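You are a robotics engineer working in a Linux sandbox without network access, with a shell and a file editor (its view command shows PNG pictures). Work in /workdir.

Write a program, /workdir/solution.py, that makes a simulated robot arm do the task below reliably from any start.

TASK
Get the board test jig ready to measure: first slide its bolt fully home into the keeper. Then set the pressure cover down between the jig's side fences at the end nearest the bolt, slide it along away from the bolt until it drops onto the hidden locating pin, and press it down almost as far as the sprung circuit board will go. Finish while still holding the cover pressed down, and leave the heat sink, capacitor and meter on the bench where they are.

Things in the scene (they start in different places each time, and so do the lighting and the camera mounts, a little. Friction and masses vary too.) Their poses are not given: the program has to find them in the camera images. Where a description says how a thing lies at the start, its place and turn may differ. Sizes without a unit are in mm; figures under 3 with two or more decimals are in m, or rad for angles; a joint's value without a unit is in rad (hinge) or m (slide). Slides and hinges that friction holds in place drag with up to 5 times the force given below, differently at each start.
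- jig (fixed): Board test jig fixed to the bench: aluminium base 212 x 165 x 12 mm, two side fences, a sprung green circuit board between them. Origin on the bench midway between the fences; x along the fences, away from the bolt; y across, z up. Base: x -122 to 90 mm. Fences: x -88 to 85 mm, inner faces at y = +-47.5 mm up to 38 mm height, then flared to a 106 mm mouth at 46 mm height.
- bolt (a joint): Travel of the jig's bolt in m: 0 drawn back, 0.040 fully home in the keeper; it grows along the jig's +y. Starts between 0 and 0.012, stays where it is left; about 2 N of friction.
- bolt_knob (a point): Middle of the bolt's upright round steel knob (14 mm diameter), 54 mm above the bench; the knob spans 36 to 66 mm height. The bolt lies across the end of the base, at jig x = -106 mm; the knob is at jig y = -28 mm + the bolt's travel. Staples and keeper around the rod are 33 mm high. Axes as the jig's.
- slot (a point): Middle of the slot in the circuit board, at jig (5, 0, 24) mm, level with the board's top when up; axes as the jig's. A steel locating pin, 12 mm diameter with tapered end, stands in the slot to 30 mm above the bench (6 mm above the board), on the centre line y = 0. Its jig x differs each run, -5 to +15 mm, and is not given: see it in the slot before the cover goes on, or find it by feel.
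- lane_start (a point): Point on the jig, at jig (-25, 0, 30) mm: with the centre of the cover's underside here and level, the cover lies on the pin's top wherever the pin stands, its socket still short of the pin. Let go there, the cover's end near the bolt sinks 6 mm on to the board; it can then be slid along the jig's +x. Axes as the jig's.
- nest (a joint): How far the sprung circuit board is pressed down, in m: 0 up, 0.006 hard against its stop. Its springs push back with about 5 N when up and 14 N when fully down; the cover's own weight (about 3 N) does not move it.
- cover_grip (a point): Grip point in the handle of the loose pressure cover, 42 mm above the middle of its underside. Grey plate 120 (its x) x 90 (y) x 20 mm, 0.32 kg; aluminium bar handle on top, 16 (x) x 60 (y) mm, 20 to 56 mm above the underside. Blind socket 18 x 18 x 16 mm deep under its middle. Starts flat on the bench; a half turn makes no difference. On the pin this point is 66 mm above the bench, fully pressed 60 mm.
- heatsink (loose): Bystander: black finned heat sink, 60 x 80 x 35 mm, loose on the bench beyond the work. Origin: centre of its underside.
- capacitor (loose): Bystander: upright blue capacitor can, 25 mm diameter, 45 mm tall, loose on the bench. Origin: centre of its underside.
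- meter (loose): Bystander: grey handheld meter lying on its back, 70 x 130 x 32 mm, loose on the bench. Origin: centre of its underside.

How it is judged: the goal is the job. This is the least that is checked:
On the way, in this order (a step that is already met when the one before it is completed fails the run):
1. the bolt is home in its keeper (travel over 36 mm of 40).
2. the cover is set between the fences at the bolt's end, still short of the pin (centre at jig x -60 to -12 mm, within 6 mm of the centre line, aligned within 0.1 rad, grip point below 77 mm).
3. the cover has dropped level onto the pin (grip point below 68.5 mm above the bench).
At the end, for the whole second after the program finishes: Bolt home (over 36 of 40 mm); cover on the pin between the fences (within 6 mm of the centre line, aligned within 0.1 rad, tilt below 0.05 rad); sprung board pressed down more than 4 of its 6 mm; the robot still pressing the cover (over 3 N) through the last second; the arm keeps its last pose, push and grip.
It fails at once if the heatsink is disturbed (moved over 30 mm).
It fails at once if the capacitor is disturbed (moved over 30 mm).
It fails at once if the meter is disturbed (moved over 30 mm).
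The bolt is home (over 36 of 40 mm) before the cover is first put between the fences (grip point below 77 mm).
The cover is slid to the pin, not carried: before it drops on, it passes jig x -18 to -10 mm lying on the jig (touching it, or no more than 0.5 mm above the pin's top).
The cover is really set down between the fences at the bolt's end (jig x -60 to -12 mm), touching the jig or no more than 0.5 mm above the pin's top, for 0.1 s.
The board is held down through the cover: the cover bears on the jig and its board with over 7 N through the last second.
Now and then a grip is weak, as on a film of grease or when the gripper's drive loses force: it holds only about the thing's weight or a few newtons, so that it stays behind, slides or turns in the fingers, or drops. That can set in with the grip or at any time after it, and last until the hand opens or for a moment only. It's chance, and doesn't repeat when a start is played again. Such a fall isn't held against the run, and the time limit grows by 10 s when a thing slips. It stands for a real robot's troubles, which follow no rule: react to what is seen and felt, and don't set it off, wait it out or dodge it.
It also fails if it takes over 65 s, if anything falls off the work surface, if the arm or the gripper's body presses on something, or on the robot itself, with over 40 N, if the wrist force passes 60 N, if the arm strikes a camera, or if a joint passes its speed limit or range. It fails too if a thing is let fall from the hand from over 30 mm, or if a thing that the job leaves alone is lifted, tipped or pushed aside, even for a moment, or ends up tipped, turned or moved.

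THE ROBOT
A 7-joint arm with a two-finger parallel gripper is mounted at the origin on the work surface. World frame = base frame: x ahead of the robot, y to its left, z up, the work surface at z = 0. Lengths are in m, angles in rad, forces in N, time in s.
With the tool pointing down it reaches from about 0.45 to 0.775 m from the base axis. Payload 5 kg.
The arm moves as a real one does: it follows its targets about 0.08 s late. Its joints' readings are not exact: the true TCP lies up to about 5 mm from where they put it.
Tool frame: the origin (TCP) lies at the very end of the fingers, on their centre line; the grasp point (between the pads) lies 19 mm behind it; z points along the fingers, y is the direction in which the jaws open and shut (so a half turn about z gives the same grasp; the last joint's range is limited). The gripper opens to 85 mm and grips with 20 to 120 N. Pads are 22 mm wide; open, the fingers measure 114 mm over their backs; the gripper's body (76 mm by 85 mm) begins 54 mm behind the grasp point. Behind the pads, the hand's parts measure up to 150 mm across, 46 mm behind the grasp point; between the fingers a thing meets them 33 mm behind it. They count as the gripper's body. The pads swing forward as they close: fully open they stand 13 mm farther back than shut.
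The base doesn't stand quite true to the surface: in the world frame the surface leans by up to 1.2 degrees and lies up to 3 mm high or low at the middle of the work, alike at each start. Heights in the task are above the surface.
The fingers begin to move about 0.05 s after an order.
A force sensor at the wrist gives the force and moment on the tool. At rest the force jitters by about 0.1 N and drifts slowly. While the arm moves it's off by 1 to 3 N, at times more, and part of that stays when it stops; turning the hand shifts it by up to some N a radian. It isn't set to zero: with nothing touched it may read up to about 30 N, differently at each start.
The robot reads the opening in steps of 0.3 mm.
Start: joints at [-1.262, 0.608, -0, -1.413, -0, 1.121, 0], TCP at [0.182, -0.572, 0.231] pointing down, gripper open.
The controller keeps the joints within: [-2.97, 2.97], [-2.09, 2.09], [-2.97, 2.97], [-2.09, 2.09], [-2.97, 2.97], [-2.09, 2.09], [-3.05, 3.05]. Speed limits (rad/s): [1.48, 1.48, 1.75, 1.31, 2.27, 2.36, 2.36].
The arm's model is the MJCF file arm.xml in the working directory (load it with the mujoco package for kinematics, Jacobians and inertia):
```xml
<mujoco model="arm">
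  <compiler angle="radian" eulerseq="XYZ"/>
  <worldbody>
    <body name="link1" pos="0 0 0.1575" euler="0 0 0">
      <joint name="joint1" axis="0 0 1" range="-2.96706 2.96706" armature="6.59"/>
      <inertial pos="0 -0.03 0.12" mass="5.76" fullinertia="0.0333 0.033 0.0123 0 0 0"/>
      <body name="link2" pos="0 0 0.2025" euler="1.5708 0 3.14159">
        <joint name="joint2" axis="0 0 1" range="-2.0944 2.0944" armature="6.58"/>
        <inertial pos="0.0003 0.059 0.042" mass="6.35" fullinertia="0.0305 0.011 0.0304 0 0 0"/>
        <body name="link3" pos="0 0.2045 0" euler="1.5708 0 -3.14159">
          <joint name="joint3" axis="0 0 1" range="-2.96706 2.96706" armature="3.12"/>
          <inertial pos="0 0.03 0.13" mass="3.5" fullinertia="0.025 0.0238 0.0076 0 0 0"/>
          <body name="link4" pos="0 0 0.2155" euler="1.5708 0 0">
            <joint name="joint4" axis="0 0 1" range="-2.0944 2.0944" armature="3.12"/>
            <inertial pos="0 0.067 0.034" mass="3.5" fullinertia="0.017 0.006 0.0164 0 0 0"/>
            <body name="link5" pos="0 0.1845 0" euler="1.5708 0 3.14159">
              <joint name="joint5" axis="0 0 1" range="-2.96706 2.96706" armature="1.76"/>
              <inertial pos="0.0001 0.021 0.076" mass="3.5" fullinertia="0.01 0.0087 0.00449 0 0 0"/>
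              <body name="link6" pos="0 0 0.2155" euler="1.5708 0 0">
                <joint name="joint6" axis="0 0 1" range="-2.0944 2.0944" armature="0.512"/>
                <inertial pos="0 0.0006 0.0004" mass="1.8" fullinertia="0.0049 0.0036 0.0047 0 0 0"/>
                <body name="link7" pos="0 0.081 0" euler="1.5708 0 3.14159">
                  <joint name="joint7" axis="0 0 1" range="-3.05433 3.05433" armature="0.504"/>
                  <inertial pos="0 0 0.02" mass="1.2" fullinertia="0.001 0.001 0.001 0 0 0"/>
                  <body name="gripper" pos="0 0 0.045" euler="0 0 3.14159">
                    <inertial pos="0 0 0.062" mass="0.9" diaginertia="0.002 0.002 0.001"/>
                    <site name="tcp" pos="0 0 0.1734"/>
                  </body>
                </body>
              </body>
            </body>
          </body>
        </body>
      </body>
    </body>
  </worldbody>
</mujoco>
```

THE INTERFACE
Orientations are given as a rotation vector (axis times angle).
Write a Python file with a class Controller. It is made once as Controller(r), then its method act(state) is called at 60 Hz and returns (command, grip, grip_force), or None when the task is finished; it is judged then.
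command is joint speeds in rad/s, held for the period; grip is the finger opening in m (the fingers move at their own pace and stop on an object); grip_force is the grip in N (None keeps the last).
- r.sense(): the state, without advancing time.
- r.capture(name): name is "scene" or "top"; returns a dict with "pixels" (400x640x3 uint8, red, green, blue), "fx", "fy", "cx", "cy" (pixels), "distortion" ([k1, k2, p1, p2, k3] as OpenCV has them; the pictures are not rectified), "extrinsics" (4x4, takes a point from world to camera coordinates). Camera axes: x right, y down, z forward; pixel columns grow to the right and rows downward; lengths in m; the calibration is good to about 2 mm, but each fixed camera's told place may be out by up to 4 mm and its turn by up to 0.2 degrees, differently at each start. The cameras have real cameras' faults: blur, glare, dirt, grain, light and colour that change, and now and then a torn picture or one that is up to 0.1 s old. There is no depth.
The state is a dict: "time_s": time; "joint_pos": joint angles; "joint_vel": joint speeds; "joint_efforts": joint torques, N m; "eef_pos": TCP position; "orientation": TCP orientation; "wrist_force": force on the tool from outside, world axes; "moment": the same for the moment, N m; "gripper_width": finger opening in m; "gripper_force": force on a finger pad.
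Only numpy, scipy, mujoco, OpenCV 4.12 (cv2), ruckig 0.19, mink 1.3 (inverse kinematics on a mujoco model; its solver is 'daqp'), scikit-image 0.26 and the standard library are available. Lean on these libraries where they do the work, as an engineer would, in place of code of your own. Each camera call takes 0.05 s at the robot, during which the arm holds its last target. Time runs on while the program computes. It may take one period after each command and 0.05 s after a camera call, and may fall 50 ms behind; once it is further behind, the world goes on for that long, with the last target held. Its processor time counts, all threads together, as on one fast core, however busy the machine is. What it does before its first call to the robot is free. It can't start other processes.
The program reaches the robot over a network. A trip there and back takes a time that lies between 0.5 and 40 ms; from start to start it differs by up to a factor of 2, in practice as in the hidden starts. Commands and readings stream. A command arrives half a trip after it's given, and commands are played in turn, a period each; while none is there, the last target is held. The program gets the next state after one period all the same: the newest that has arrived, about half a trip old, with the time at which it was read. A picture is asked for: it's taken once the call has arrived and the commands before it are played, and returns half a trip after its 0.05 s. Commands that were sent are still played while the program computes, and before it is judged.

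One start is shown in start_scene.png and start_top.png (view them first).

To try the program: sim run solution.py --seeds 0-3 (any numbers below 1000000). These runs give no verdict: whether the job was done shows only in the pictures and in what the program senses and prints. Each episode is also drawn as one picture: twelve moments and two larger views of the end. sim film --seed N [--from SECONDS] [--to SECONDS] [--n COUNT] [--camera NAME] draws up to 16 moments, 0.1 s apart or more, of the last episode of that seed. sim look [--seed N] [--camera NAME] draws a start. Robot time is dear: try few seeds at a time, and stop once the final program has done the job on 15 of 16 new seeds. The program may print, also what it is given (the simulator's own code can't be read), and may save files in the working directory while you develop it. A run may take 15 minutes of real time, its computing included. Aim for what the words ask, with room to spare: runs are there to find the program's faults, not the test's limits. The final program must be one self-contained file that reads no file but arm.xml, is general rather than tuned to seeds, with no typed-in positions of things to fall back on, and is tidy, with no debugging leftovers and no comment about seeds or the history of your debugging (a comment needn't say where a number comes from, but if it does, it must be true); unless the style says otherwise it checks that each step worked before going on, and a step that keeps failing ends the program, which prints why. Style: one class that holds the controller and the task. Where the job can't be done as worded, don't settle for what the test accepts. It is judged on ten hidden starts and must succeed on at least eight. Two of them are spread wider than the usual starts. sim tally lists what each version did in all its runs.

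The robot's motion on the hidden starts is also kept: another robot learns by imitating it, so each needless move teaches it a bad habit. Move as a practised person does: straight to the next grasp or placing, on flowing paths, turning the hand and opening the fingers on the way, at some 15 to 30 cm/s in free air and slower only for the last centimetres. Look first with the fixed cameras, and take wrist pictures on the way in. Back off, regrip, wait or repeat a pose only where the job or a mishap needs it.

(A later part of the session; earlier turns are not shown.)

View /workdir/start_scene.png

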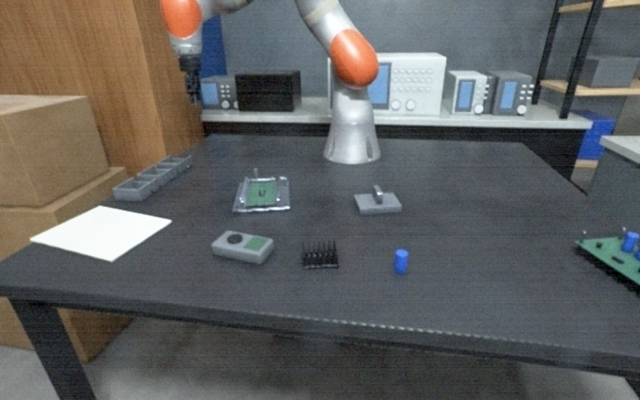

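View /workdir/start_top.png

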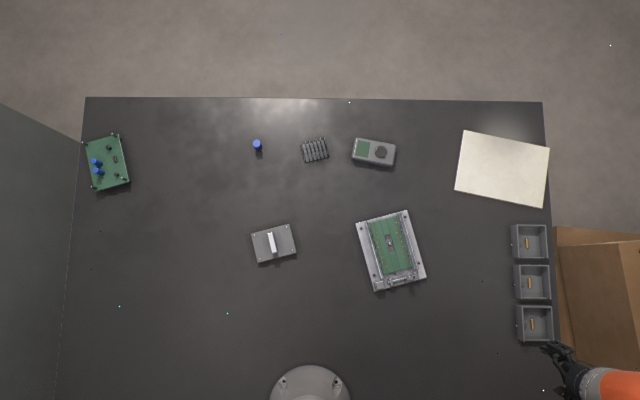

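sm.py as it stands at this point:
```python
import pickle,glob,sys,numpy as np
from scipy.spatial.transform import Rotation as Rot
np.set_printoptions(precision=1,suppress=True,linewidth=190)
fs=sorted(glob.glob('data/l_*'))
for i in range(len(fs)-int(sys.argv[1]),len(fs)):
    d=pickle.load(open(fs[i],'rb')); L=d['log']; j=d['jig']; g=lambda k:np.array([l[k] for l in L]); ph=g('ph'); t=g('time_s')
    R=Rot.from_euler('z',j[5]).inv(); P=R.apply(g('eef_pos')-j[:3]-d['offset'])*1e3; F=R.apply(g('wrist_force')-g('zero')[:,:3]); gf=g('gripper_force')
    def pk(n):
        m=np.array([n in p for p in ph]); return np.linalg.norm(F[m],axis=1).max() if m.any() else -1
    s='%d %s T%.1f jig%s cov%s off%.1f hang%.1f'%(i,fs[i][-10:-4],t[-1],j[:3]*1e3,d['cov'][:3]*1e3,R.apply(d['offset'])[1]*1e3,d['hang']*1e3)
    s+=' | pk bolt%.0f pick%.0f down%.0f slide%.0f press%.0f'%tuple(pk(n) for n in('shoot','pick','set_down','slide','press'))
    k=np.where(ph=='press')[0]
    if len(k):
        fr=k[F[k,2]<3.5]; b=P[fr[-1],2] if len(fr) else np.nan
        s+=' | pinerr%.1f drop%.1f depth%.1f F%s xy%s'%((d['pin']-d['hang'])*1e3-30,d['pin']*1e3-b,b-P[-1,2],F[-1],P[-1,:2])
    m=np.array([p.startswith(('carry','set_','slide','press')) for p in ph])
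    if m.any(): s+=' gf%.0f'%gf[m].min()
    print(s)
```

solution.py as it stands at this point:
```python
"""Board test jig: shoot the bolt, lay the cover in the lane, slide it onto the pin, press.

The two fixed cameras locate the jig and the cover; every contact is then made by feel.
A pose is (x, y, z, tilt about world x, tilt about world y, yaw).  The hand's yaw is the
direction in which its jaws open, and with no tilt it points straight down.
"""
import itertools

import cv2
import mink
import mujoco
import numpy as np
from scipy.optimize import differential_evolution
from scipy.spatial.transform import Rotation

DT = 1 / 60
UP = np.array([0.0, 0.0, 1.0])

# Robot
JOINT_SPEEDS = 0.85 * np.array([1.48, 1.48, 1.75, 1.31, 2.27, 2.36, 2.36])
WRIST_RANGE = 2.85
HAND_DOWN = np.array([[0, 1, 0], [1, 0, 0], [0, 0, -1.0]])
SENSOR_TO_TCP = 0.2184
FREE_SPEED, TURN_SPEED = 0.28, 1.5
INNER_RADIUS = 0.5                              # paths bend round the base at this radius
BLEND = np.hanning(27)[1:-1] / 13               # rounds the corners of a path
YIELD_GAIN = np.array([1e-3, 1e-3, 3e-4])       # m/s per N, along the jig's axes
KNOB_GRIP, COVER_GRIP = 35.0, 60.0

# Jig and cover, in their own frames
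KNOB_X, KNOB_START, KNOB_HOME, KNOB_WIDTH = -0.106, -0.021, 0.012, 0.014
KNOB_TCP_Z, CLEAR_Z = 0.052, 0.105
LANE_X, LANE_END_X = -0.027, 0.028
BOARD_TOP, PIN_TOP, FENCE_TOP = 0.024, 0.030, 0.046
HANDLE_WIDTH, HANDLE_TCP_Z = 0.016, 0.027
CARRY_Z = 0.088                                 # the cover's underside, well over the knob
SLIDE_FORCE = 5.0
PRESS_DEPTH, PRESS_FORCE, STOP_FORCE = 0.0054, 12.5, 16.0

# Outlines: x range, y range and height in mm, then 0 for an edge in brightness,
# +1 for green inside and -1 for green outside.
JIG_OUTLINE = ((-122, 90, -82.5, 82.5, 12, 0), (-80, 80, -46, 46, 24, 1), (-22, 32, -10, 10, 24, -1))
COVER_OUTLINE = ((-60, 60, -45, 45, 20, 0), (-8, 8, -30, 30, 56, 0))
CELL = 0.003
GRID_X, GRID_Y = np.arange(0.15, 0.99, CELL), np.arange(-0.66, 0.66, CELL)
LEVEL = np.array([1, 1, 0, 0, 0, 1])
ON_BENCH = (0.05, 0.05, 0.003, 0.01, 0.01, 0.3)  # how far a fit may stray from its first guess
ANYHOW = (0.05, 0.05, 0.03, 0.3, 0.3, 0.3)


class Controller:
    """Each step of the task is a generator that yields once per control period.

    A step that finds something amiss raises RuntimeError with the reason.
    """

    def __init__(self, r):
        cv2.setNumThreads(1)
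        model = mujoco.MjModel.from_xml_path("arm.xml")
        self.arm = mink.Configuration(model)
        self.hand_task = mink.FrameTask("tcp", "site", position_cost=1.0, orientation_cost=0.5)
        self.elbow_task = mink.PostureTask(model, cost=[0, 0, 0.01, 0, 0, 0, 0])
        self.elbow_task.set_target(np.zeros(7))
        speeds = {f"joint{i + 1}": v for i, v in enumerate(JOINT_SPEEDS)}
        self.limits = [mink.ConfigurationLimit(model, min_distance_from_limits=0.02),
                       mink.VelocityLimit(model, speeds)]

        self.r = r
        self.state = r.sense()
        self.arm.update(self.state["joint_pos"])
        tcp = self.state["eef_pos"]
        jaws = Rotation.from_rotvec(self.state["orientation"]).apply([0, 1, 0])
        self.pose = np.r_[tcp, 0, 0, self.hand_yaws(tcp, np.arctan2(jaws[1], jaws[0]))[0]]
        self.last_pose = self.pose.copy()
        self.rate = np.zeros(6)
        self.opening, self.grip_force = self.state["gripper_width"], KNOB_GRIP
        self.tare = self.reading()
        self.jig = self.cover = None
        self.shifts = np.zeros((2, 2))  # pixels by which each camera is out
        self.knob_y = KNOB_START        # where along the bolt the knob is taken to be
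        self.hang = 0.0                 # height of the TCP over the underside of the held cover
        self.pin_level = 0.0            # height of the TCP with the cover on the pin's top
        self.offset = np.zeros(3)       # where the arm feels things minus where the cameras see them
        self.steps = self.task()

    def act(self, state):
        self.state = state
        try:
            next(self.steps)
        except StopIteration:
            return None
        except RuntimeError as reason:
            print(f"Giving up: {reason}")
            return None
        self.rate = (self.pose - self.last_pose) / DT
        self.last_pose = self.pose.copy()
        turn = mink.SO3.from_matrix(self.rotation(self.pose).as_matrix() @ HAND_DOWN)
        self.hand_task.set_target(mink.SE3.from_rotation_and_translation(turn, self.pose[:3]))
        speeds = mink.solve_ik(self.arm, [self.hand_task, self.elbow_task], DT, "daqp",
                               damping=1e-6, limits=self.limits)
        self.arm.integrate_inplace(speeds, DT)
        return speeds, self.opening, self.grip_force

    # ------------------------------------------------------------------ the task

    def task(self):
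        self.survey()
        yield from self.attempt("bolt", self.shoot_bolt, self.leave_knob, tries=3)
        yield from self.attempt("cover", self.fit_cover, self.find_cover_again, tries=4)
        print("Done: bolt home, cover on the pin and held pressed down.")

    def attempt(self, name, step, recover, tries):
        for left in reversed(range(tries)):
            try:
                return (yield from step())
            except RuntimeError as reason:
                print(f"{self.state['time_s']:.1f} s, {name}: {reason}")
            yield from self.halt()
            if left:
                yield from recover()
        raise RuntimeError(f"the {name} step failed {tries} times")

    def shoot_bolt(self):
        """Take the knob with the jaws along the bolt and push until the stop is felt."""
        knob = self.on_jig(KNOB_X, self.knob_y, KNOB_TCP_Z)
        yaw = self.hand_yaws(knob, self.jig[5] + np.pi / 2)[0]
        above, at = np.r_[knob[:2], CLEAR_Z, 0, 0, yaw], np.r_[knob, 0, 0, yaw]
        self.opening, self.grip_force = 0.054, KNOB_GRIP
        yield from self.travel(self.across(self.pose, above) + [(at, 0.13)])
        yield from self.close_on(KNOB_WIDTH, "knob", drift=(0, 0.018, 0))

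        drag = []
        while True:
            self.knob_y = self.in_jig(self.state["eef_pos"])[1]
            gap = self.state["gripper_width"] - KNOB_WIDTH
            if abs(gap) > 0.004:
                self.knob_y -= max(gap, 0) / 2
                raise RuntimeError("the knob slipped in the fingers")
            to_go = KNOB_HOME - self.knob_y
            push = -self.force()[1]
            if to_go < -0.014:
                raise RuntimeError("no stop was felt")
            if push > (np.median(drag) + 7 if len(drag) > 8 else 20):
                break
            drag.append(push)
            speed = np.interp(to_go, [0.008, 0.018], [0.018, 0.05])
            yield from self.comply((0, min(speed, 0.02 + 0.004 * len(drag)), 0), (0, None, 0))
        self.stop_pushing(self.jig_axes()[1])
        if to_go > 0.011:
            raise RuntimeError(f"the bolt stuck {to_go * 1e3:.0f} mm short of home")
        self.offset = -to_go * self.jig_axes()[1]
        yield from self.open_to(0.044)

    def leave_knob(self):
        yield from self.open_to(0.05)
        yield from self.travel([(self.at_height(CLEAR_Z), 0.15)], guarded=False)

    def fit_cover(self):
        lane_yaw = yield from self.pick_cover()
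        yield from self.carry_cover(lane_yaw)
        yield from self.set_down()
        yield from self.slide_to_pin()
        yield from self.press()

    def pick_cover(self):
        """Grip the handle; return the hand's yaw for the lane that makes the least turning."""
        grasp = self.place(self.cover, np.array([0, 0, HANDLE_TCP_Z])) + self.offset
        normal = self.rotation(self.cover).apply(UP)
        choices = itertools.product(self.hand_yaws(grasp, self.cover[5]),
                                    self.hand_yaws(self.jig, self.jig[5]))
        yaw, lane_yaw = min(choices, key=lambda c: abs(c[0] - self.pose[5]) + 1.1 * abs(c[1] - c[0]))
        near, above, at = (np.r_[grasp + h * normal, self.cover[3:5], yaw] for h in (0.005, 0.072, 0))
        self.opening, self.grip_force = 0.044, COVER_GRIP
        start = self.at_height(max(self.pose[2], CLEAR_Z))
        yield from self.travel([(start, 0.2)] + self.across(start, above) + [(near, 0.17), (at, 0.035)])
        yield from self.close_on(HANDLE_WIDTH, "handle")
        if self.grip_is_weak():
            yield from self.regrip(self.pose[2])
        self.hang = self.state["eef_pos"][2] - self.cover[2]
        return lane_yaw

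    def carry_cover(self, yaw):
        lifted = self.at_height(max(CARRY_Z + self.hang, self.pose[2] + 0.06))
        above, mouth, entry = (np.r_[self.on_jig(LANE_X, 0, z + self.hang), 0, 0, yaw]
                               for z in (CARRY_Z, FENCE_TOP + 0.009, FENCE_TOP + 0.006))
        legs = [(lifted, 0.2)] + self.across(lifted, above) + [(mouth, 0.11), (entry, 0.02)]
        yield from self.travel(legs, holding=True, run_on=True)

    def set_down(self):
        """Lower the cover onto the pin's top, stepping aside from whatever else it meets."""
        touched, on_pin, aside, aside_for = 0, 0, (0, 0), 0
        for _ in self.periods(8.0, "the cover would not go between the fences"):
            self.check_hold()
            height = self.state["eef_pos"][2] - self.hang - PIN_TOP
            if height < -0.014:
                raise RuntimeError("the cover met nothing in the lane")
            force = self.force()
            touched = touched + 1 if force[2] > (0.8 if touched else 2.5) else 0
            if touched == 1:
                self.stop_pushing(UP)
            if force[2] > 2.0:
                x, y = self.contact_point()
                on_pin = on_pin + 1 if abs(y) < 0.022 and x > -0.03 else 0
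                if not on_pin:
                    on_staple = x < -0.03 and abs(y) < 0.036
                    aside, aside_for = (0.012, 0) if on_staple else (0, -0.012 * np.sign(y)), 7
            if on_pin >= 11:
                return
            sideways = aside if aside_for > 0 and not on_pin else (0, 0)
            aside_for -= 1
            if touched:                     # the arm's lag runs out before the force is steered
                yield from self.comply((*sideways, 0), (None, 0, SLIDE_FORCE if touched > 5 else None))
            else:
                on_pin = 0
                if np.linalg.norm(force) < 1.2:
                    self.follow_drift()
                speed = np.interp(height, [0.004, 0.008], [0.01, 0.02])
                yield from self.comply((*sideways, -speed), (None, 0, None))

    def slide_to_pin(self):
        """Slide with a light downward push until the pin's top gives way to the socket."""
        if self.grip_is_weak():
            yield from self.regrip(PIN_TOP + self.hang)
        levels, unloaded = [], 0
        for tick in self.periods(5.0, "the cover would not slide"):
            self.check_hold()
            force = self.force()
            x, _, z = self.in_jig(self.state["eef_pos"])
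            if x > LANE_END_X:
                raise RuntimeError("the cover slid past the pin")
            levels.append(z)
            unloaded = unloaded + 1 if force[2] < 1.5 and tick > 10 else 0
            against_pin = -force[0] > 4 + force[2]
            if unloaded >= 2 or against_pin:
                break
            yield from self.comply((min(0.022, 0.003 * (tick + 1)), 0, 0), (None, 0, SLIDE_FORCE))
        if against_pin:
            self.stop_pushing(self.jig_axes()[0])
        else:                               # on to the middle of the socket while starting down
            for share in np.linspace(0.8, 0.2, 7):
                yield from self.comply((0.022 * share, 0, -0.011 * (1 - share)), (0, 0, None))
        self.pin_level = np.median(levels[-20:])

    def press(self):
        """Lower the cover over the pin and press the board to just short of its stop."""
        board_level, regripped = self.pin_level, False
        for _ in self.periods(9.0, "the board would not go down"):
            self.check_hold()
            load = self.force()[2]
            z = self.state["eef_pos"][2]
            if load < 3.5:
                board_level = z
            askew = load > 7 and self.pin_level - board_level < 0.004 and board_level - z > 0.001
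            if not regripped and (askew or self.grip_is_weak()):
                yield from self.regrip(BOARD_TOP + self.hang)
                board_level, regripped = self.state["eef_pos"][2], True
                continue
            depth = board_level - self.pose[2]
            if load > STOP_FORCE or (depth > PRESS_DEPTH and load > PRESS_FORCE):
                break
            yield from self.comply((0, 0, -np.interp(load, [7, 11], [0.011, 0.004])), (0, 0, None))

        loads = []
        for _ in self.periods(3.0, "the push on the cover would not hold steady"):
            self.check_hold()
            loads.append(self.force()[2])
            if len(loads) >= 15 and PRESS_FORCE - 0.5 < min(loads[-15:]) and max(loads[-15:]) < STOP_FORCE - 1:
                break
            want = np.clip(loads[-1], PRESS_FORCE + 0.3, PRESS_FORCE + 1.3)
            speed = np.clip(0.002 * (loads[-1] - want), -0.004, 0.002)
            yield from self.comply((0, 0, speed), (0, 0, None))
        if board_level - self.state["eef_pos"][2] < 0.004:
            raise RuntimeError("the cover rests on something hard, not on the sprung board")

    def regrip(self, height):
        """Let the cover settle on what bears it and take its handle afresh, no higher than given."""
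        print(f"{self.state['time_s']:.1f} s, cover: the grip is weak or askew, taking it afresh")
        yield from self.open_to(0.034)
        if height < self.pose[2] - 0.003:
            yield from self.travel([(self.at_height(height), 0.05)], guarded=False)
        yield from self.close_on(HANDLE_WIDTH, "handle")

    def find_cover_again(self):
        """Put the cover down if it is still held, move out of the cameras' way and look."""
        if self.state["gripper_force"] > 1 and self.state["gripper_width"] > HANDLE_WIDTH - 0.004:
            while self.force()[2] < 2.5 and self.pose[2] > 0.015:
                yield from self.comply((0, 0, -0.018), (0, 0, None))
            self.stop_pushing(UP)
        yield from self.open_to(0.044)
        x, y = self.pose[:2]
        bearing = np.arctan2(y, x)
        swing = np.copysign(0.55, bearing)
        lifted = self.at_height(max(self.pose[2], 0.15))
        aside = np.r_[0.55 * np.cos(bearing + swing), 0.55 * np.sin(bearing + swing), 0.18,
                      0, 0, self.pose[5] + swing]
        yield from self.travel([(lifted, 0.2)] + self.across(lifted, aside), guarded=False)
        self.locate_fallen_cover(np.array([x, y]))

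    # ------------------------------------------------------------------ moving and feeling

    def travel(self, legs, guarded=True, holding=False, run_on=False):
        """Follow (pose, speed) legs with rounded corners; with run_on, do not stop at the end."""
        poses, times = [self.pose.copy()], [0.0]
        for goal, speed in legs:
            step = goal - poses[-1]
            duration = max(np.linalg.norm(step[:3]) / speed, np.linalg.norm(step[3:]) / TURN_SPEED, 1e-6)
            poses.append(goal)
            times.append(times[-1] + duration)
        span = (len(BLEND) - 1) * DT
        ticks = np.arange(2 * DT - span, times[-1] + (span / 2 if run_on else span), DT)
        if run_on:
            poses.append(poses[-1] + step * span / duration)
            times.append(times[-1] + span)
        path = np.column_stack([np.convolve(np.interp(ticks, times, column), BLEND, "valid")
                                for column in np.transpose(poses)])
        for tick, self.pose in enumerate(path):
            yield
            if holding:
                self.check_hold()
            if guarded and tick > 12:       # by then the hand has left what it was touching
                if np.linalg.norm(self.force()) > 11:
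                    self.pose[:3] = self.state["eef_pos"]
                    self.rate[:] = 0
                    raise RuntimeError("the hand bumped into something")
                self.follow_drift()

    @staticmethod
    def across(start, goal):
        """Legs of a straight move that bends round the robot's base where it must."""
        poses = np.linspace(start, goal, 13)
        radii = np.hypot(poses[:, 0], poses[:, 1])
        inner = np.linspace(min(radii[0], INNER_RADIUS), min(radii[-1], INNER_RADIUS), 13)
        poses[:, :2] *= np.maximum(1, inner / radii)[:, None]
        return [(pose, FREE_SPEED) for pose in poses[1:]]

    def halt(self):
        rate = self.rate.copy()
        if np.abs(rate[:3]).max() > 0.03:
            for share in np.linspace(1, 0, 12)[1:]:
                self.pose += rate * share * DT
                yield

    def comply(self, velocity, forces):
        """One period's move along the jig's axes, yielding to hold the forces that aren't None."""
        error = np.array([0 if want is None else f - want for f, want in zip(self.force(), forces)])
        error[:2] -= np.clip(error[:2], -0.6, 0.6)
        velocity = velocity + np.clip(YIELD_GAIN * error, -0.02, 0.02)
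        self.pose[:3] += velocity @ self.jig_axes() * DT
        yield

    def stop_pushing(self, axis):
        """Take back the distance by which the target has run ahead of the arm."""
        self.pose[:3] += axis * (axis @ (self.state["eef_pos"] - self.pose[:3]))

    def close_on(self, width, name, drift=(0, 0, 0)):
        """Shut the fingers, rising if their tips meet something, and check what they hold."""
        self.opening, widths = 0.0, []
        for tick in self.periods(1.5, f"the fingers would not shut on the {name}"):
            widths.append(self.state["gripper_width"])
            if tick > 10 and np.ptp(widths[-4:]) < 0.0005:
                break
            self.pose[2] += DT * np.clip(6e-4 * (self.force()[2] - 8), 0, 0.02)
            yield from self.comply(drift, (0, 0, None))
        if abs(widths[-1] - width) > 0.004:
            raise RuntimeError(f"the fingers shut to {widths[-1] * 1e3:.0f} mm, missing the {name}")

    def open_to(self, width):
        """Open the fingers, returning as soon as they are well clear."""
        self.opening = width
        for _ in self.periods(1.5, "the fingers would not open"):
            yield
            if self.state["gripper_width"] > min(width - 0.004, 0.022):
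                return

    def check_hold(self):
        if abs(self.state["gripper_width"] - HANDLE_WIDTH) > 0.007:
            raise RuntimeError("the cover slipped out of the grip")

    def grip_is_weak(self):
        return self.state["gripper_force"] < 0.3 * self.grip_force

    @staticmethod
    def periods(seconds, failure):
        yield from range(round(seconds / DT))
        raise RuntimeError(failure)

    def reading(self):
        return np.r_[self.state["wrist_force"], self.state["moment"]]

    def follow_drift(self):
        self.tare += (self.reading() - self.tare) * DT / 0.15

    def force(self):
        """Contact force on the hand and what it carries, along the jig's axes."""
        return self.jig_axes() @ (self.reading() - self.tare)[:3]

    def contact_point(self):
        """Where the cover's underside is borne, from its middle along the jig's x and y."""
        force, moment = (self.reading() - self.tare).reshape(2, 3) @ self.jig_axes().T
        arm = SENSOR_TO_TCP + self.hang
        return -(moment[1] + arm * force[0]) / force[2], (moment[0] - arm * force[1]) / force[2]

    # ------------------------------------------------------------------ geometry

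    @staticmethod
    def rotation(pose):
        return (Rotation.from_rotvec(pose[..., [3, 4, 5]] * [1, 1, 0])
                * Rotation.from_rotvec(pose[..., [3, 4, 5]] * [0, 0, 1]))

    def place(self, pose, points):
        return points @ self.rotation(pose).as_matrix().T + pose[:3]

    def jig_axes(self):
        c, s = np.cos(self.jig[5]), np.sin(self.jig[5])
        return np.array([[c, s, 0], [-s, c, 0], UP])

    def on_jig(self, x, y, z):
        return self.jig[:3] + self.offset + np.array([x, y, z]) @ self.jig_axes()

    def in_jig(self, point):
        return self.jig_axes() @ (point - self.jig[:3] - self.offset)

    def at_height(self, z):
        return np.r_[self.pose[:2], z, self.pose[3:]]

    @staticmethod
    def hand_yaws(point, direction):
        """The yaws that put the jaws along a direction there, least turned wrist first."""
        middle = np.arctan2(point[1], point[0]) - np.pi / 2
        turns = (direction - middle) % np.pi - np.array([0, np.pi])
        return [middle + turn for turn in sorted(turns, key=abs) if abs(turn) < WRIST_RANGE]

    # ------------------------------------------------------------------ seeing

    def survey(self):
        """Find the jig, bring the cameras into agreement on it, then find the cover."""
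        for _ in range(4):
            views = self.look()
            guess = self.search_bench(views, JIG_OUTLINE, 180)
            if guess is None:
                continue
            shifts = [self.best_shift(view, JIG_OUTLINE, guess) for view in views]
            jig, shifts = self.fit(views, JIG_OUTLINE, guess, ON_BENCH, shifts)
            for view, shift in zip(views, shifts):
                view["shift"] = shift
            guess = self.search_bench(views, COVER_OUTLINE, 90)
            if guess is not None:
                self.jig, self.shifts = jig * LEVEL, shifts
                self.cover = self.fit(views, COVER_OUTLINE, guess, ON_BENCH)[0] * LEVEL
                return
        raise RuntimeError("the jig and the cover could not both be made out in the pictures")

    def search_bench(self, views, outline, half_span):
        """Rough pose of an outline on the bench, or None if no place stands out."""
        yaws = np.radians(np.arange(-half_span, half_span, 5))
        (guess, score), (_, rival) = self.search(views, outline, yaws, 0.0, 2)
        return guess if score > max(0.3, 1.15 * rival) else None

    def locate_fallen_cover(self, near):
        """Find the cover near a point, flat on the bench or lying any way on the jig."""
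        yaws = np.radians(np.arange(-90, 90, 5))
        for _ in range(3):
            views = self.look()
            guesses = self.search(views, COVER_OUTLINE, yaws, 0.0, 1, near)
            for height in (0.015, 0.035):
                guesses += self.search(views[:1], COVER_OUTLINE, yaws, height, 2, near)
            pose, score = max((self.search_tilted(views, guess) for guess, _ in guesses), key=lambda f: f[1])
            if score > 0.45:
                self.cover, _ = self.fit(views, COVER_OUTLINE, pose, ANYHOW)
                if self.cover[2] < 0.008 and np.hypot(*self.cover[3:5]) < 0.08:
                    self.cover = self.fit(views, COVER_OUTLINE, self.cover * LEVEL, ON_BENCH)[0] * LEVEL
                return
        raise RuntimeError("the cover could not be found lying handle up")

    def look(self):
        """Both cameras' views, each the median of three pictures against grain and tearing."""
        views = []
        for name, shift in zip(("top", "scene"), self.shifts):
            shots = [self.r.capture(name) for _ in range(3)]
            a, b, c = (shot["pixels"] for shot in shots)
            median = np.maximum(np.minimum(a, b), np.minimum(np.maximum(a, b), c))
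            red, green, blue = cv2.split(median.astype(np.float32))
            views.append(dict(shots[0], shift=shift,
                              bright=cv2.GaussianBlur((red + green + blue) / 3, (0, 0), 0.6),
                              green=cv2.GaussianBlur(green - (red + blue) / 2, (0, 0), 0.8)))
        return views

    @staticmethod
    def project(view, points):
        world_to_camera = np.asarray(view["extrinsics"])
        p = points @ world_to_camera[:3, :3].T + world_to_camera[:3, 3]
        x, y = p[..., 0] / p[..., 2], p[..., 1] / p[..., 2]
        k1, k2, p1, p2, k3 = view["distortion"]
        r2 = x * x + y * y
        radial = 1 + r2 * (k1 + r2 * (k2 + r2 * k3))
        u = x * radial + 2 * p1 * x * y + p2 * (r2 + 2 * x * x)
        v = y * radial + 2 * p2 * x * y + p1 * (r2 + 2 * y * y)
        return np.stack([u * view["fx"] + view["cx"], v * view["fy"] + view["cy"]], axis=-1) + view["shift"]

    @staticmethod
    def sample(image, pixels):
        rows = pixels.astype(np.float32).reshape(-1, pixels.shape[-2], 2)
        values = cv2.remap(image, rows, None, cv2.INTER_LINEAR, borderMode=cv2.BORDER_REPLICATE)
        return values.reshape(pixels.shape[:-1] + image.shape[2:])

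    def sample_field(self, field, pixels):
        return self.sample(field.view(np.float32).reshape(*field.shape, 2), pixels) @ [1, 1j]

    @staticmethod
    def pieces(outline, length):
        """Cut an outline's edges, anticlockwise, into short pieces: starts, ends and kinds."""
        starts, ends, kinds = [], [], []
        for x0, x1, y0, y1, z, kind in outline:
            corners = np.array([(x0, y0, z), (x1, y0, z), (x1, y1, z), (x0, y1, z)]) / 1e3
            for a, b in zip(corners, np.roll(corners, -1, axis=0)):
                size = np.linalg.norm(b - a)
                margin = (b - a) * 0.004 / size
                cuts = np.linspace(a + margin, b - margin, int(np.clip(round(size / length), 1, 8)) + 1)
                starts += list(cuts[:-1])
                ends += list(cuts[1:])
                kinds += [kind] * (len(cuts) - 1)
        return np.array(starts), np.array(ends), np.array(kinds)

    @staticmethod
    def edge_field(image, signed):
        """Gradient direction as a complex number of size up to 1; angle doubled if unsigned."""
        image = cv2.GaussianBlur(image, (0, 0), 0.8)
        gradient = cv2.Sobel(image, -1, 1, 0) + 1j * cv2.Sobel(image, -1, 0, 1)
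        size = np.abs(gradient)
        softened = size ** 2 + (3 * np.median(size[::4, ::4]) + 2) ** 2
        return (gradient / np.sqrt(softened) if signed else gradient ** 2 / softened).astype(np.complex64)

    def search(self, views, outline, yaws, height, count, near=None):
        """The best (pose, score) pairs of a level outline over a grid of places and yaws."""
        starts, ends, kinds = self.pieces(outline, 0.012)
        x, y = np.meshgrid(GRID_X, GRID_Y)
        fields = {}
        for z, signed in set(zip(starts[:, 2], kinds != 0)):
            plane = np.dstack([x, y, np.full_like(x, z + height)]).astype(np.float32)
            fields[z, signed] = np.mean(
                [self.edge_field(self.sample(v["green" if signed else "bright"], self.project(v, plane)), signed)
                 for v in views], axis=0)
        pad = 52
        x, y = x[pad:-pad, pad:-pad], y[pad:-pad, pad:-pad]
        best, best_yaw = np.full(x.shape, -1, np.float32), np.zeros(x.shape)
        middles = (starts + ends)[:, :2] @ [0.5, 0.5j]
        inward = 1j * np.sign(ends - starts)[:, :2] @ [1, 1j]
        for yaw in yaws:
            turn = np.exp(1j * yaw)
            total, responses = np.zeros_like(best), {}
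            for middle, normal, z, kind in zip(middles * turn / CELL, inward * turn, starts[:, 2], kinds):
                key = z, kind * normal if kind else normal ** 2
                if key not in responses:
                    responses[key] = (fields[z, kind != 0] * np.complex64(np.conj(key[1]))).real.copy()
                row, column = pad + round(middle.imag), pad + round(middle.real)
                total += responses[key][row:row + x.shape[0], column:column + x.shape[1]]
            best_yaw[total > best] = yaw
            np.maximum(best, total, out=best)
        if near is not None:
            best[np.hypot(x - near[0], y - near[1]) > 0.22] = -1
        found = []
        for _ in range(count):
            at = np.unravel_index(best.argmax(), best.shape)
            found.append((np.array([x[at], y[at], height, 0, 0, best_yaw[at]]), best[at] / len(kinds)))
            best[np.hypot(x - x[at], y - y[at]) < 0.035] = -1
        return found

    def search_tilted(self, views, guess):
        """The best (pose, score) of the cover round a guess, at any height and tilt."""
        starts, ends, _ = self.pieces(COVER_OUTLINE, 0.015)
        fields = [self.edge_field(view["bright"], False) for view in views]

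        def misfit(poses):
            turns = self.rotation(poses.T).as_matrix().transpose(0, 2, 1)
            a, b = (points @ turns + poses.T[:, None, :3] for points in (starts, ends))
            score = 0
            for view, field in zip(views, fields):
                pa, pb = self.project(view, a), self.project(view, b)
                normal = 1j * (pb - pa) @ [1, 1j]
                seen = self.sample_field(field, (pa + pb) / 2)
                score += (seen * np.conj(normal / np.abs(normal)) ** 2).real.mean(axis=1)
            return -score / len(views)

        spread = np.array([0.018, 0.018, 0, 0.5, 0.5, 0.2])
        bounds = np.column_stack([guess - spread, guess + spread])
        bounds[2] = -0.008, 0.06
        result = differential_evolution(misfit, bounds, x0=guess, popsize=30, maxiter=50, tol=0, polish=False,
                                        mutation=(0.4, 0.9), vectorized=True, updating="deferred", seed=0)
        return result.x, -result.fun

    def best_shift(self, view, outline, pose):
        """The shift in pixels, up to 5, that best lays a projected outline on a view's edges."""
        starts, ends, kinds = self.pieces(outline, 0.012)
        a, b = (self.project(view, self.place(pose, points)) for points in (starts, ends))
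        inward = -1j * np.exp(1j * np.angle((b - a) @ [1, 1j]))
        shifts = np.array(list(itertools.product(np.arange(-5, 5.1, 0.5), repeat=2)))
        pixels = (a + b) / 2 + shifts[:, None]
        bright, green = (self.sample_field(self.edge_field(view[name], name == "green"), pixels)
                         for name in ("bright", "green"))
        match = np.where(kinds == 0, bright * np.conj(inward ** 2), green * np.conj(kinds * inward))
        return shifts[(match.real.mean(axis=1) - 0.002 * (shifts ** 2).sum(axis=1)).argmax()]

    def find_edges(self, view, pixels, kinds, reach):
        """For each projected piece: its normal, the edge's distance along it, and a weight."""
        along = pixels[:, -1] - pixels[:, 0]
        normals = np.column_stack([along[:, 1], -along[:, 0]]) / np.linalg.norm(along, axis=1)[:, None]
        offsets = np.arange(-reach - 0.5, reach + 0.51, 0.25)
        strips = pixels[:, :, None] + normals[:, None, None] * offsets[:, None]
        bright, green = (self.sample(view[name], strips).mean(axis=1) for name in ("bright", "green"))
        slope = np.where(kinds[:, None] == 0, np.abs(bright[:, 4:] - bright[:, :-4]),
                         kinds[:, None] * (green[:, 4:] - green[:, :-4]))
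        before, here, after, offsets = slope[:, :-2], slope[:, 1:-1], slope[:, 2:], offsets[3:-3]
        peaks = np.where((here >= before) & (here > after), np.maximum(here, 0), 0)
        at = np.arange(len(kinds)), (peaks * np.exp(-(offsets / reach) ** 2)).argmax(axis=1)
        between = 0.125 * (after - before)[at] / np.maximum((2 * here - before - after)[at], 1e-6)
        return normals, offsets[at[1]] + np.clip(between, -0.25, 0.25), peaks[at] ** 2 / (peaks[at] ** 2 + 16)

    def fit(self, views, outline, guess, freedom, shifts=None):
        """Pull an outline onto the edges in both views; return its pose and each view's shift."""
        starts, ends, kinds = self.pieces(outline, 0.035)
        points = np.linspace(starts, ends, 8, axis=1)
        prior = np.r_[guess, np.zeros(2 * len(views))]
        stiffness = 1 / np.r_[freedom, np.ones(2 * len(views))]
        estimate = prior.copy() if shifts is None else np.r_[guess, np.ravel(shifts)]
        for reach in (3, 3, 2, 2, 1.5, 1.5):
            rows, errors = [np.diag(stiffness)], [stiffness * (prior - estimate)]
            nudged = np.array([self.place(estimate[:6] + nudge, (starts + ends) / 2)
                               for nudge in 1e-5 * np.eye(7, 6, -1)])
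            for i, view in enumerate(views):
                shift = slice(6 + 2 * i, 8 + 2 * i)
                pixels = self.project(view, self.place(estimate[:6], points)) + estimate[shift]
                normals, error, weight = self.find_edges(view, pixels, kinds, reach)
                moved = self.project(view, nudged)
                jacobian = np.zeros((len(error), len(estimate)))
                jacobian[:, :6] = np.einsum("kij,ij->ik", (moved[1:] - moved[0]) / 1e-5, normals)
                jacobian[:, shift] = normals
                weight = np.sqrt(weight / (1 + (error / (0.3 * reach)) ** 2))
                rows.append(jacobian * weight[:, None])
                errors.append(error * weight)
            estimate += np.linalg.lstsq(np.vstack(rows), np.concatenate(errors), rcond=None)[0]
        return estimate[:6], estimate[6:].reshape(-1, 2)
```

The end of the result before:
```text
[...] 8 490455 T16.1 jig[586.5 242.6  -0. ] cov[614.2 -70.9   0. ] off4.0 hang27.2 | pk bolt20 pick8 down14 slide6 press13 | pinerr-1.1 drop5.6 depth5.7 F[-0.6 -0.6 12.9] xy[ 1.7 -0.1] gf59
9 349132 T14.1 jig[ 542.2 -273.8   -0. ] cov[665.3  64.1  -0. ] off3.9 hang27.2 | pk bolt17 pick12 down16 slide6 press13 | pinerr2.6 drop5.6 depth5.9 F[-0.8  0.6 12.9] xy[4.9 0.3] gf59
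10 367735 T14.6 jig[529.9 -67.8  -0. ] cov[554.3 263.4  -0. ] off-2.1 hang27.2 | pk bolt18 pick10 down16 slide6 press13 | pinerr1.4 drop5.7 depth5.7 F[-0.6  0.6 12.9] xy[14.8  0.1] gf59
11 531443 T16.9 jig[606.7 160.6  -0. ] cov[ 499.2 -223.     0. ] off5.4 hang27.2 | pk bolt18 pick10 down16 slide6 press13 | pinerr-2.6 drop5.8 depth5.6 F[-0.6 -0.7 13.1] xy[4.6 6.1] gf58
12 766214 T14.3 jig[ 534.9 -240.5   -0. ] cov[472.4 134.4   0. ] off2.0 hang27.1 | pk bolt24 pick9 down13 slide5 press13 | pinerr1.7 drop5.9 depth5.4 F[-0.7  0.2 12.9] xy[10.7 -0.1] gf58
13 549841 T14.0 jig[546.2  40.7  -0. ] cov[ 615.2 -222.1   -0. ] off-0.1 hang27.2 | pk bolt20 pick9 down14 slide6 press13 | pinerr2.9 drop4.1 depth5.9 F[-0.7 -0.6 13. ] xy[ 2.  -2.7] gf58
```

```bash
cd /workdir; python pl.py 13 6.5 20 a; ls -t pics | head -12; sim tally
```

View /workdir/pics/pa.png

```text
pa.png
film_28_27.png
film_28_26.png
film_28_25.png
film_28_24.png
film_28_23.png
film_28_22.png
film_28_21.png
film_28_20.png
pb.png
film_20_3.png
film_20_2.png
version 1, cap.py: 2 runs, on seeds 0-1; peak wrist force 0 N, highest fall 0 mm, largest shift of a thing to be left alone 0 mm
version 2, cap.py: 12 runs, on seeds 2-13; peak wrist force 0 N, highest fall 0 mm, largest shift of a thing to be left alone 0 mm
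version 3, exp.py: 2 runs, on seeds 2-3; peak wrist force 38 N, highest fall 0 mm, largest shift of a thing to be left alone 0 mm
version 4, dev.py: 4 runs, on seeds 0-3; peak wrist force 16 N, highest fall 0 mm, largest shift of a thing to be left alone 0 mm
version 5, dev.py: 8 runs, on seeds 20-27; peak wrist force 20 N, highest fall 0 mm, largest shift of a thing to be left alone 0 mm
The program as it stands hasn't run.
```

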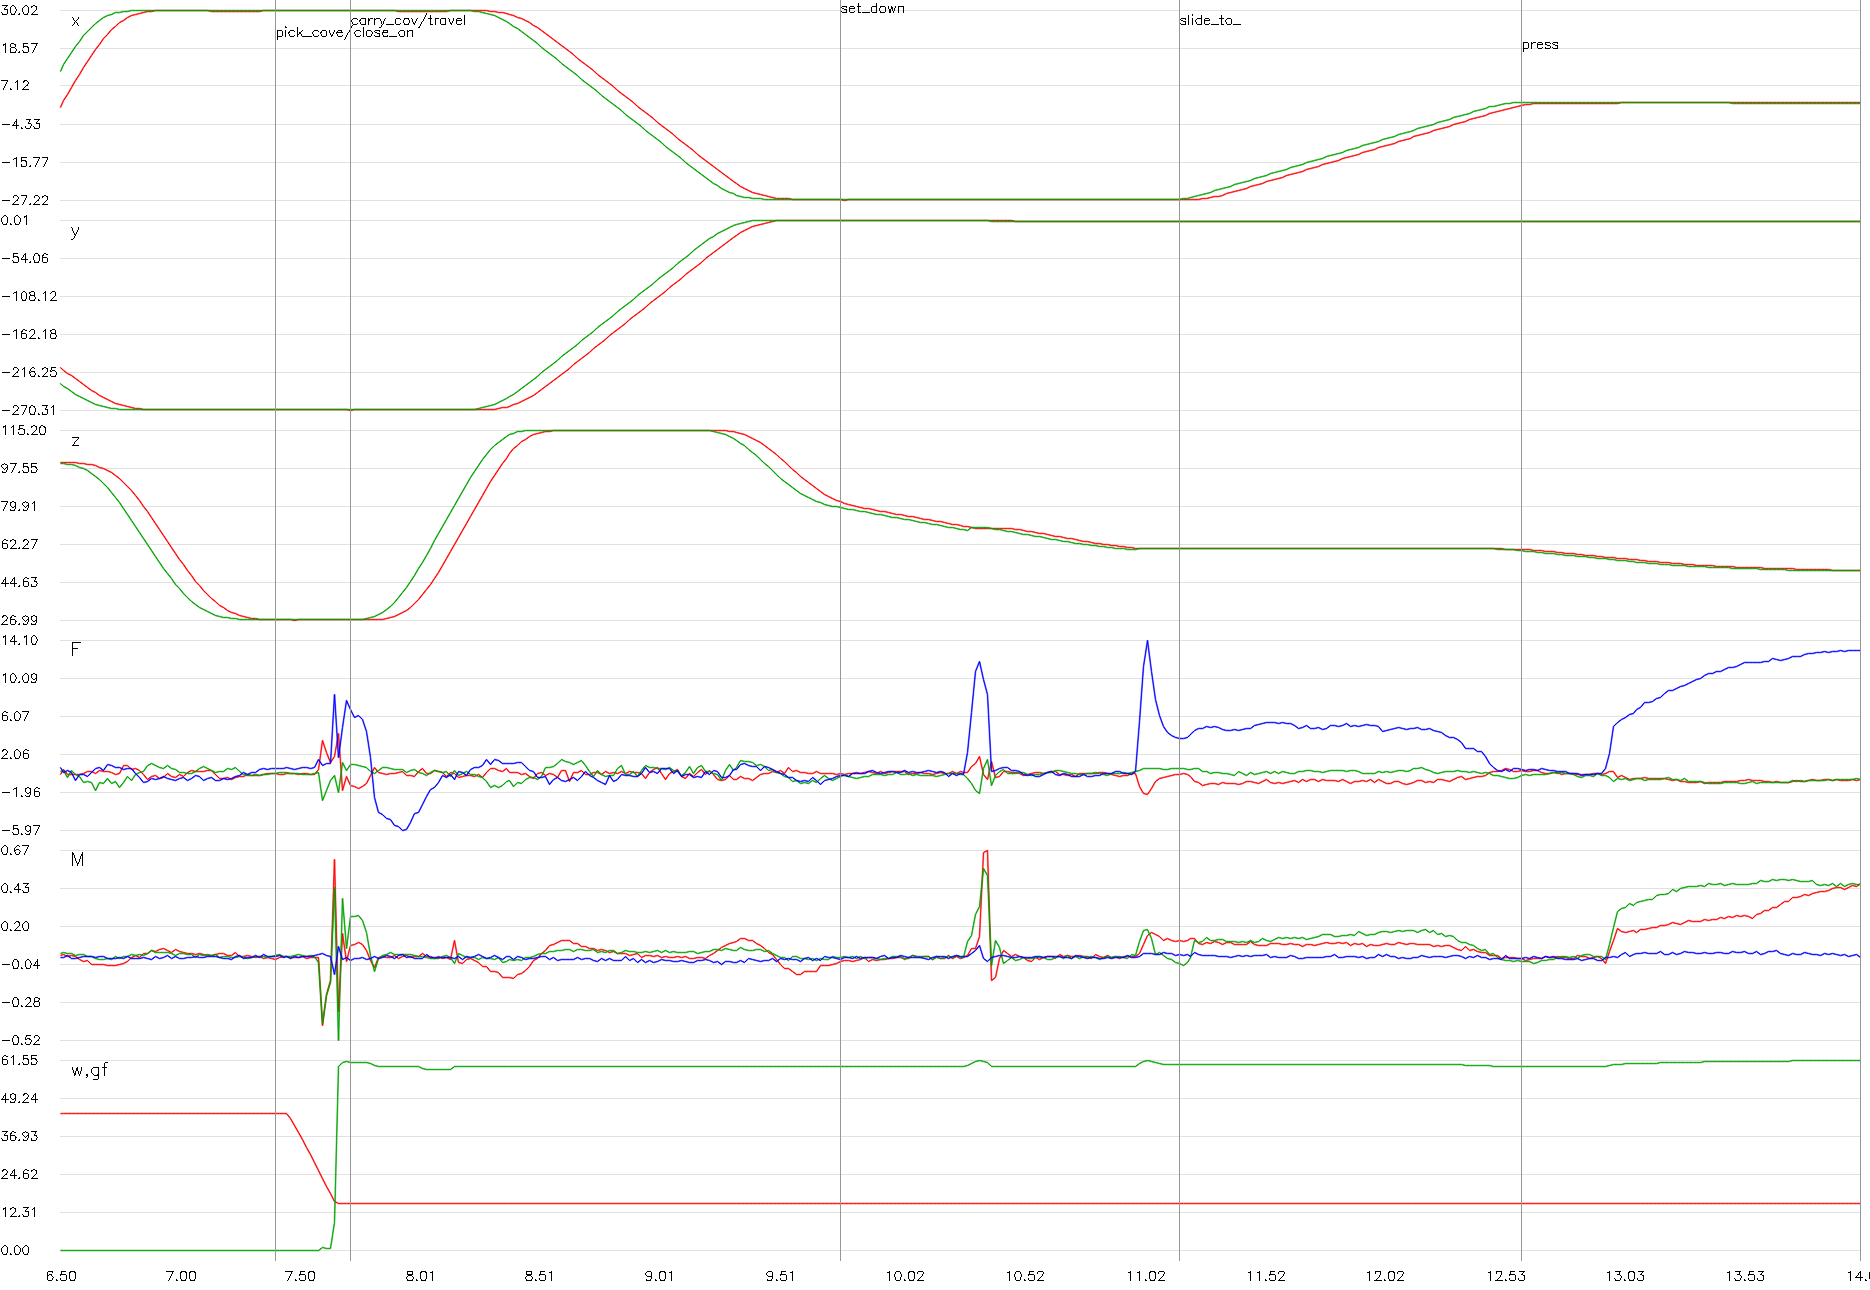

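```bash
cd /workdir; head -7 ed.py > edh.py; cp edh.py ed.py; cat >> ed.py <<'E'
rep("self.shoot_bolt, self.leave_knob","self.shoot_bolt, self.survey_again")
between('        drag = []','        self.stop_pushing(self.jig_axes()[1])','''        drag = []
        for _ in self.periods(6.0, "the bolt would not slide"):
            if abs(self.state["gripper_width"] - KNOB_WIDTH) > 0.004:
                yield from self.regrip(KNOB_WIDTH, "knob")
            self.knob_y = self.in_jig(self.state["eef_pos"])[1]
            to_go = KNOB_HOME - self.knob_y
            push = -self.force()[1]
            if to_go < -0.014:
                raise RuntimeError("no stop was felt")
            if push > (np.median(drag) + 7 if len(drag) > 8 else 20):
                break
            drag.append(push)
            speed = np.interp(to_go, [0.008, 0.018], [0.018, 0.05])
            yield from self.comply((0, min(speed, 0.02 + 0.004 * len(drag)), 0), (0, None, 0))
''')
between('    def leave_knob','    def fit_cover','')
rep("yield from self.regrip(self.pose[2])",'yield from self.regrip(HANDLE_WIDTH, "handle")')
rep("self.regrip(PIN_TOP + self.hang)",'self.regrip(HANDLE_WIDTH, "handle", PIN_TOP + self.hang)')
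rep('''            sideways = aside if''','''            if touched > 60 and not on_pin:     # still borne on one edge: it hangs askew
                yield from self.regrip(HANDLE_WIDTH, "handle", PIN_TOP + self.hang)
                touched = aside_for = 0
            sideways = aside if''')
between('            askew = load','    # ------------------------------------------------------------------ moving','''            askew = load > 6.5 and self.pin_level - board_level < LEVEL_DROP
            if not regripped and (askew or self.grip_is_weak()):
                yield from self.regrip(HANDLE_WIDTH, "handle", BOARD_TOP + self.hang)
                sunk = max(0, self.force()[2] - SPRING_PRELOAD) / SPRING_RATE
                board_level, regripped = self.state["eef_pos"][2] + sunk, True
                continue
            if load > STOP_FORCE:
                self.pose[2] = z + 0.0004
                break
            if board_level - self.pose[2] > PRESS_DEPTH and load > PRESS_FORCE:
                break
            yield from self.comply((0, 0, -np.interp(load, [7, 11], [0.011, 0.004])), (0, 0, None))

        steady = 0
        for _ in self.periods(4.0, "the push on the cover would not hold steady"):
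            self.check_hold()
            load = self.force()[2]
            steady = steady + 1 if load > PRESS_FORCE - 0.5 else 0
            if steady >= 15:
                break
            yield from self.comply((0, 0, -np.clip(0.002 * (PRESS_FORCE - load), 0, 0.005)), (0, 0, None))
        if board_level - self.state["eef_pos"][2] < 0.004:
            raise RuntimeError("the cover rests on something hard, not on the sprung board")

    # ------------------------------------------------------------------ after a mishap

    def regrip(self, width, name, height=np.inf):
        """Let a supported thing settle and take it afresh, first coming down to a given height."""
        print(f"{self.state['time_s']:.1f} s: the grip on the {name} is weak or askew, taking it afresh")
        yield from self.open_to(0.036)
        if height < self.pose[2] - 0.004:
            yield from self.travel([(self.at_height(height + 0.001), 0.05)], guarded=False)
        yield from self.close_on(width, name)

    def survey_again(self):
        yield from self.withdraw()
        self.survey()

    def find_cover_again(self):
        if self.opening == 0 and self.state["gripper_width"] > HANDLE_WIDTH / 2:
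            while self.force()[2] < 2.5 and self.pose[2] > 0.015:       # put it down first
                yield from self.comply((0, 0, -0.018), (0, 0, None))
            self.stop_pushing(UP)
        lost_at = self.pose[:2].copy()
        yield from self.withdraw()
        self.locate_fallen_cover(lost_at)

    def withdraw(self):
        """Let go and swing outwards, far enough for the top camera to see where the hand was."""
        yield from self.open_to(0.044)
        bearing = np.arctan2(self.pose[1], self.pose[0])
        bearing += np.copysign(0.55, bearing)
        lifted = self.at_height(max(self.pose[2], 0.13))
        aside = np.r_[0.55 * np.cos(bearing), 0.55 * np.sin(bearing), 0.18, 0, 0, 0]
        aside[5] = min(self.hand_yaws(aside, self.pose[5]), key=lambda yaw: abs(yaw - self.pose[5]))
        yield from self.travel([(lifted, 0.2)] + self.across(lifted, aside), guarded=False)
        self.tare = self.reading()

''')
rep("SLIDE_FORCE = 5.0\n","SLIDE_FORCE = 5.0\nLEVEL_DROP = 0.0047                             # a level cover sinks more than this from pin to board\nSPRING_PRELOAD, SPRING_RATE = 5.0, 1500.0\n")
open('solution.py','w').write(s)
E
python ed.py
cat > inj.py <<'E'

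Logged=Controller
class Controller(Logged):
    n=0
    def survey(s):
        super().survey()
        s.mode=MODES[int(s.state['wrist_force'][0]*1000)%len(MODES)] if not hasattr(s,'mode') else s.mode
        if s.mode[0]=='knobmiss' and s.n==0: s.jig[:3]-=0.024*s.jig_axes()[0]; s.n=1
        print('MODE',s.mode)
    def pick_cover(s):
        k,v=s.mode[:2]
        print('cover',s.cover.round(4),'in jig',s.in_jig(s.cover[:3]).round(4))
        if s.n==0:
            if k=='roll':
                s.cover[3:5]=v*np.array([np.cos(s.cover[5]),np.sin(s.cover[5])]); s.cover[2]=s.mode[2]
        y=yield from super().pick_cover()
        if s.n==0:
            if k=='roll': s.hang-=s.mode[2]*0
            if k=='y': s.offset+=v*s.jig_axes()[1]
            if k=='roll': s.hang=0.027
        return y
    def carry_cover(s,yaw):
        k,v=s.mode[:2]; first=s.n==0; s.n+=1
        g=super().carry_cover(yaw)
        if k=='lean' and first:
            x,y,da=v
            above=np.r_[s.on_jig(x,y,CARRY_Z+s.hang),0,0,yaw+da]; up=s.at_height(above[2])
            yield from s.travel([(up,.2)]+s.across(up,above))
            for _ in range(10): s.follow_drift(); yield
            raise RuntimeError('injected')
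        for _ in g:
            yield
            if first and k=='drop' and s.pose[2]>v[0] and np.hypot(*s.in_jig(s.pose[:3])[:2]-[LANE_X,0])<v[1]:
                first=False; s.opening=0.03
E
cat > gi.sh <<'E'
(cat solution.py devtail.py; echo "MODES=[$2]"; cat inj.py) > inj_$1.py; sim run inj_$1.py --seeds $1 | grep -v -e printed
E
sh gi.sh 30 "('y',0.012)"; sh gi.sh 31 "('roll',0.07,0.008)"; sh gi.sh 32 "('roll',-0.2,0.018)"; sh gi.sh 33 "('drop',(0.1,0.06))"; python sm.py 4
```

```text
seed 30: ran (17.62 s, 0.17 s of it while the program computed)
  peaks (forces smoothed over 0.04 s; joint_speed as a share of its limit): {'wrist_N': 14.43, 'joint_speed': 0.56}
    MODE ('y', 0.012)
    cover [ 0.5248 -0.1756  0.     -0.      0.      0.6606] in jig [-0.0312 -0.335   0.    ]
    Done: bolt home, cover on the pin and held pressed down.
    data/l_1799213826571105850.pkl
seed 30 drawn, picture: /workdir/pics/film_29_30.png
1 run
seed 31: ran (16.11 s, 0.17 s of it while the program computed)
  peaks (forces smoothed over 0.04 s; joint_speed as a share of its limit): {'wrist_N': 12.88, 'joint_speed': 0.51}
    MODE ('roll', 0.07, 0.008)
    cover [ 0.6456  0.1716  0.      0.      0.     -1.1903] in jig [0.0064 0.4288 0.    ]
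    12.9 s: the grip on the handle is weak or askew, taking it afresh
    Done: bolt home, cover on the pin and held pressed down.
    data/l_1799213840344291749.pkl
seed 31 drawn, picture: /workdir/pics/film_30_31.png
1 run
seed 32: ran (34.88 s, 1.82 s of it while the program computed)
  peaks (forces smoothed over 0.04 s; joint_speed as a share of its limit): {'wrist_N': 20.12, 'joint_speed': 0.85}
    MODE ('roll', -0.2, 0.018)
    cover [ 0.5155  0.1488  0.     -0.      0.      0.7106] in jig [-0.0451  0.2048  0.    ]
    12.2 s, cover: the cover slid past the pin
    cover [ 0.5597 -0.0641  0.0423 -0.1956  0.0722 -0.1286] in jig [ 0.025  -0.001   0.0423]
    22.3 s, cover: the cover slid past the pin
    cover [ 0.5581 -0.06    0.0348  0.0964  0.0503 -0.1331] in jig [0.0229 0.0029 0.0348]
    31.7 s: the grip on the handle is weak or askew, taking it afresh
    Done: bolt home, cover on the pin and held pressed down.
    data/l_1799213854680056905.pkl
seed 32 drawn, picture: /workdir/pics/film_31_32.png
1 run
seed 33: ran (23.66 s, 0.99 s of it while the program computed)
  peaks (forces smoothed over 0.04 s; joint_speed as a share of its limit): {'wrist_N': 17.62, 'joint_speed': 0.42}
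    MODE ('drop', (0.1, 0.06))
    cover [ 0.512   0.2516  0.      0.      0.     -0.8759] in jig [-0.2228  0.4581  0.    ]
    10.1 s, cover: the cover slipped out of the grip
    cover [ 0.6344 -0.0753 -0.     -0.      0.     -0.2515] in jig [-0.0465  0.1568  0.    ]
    Done: bolt home, cover on the pin and held pressed down.
    data/l_1799213887573780534.pkl
seed 33 drawn, picture: /workdir/pics/film_32_33.png
1 run
14 105850 T16.3 jig[533.8 157.6  -0. ] cov[ 524.8 -175.6    0. ] off15.2 hang27.1 | pk bolt19 pick11 down25 slide6 press13 | pinerr-1.8 drop5.9 depth5.4 F[-0.6 -0.4 12.8] xy[ 9.4 -7.1] gf59
15 291749 T14.8 jig[ 631.8 -257.8    0. ] cov[645.6 171.6   8. ] off0.7 hang27.0 | pk bolt16 pick8 down10 slide5 press13 | pinerr10.4 drop4.2 depth16.3 F[-0.5  0.7 12.9] xy[-2.7 -0.2] gf0
16 056905 T33.5 jig[535.1 -59.3   0. ] cov[558.1 -60.   34.8] off-0.8 hang27.1 | pk bolt25 pick22 down12 slide7 press13 | pinerr3.8 drop1.6 depth11.5 F[ 0.5 -0.  13.3] xy[6. 0.] gf0
17 780534 T22.4 jig[ 653.2 -239.    -0. ] cov[634.4 -75.3  -0. ] off1.3 hang27.2 | pk bolt21 pick14 down11 slide5 press13 | pinerr0.9 drop5.8 depth5.5 F[-0.7 -0.1 12.8] xy[ 7.5 -0.1] gf0
```

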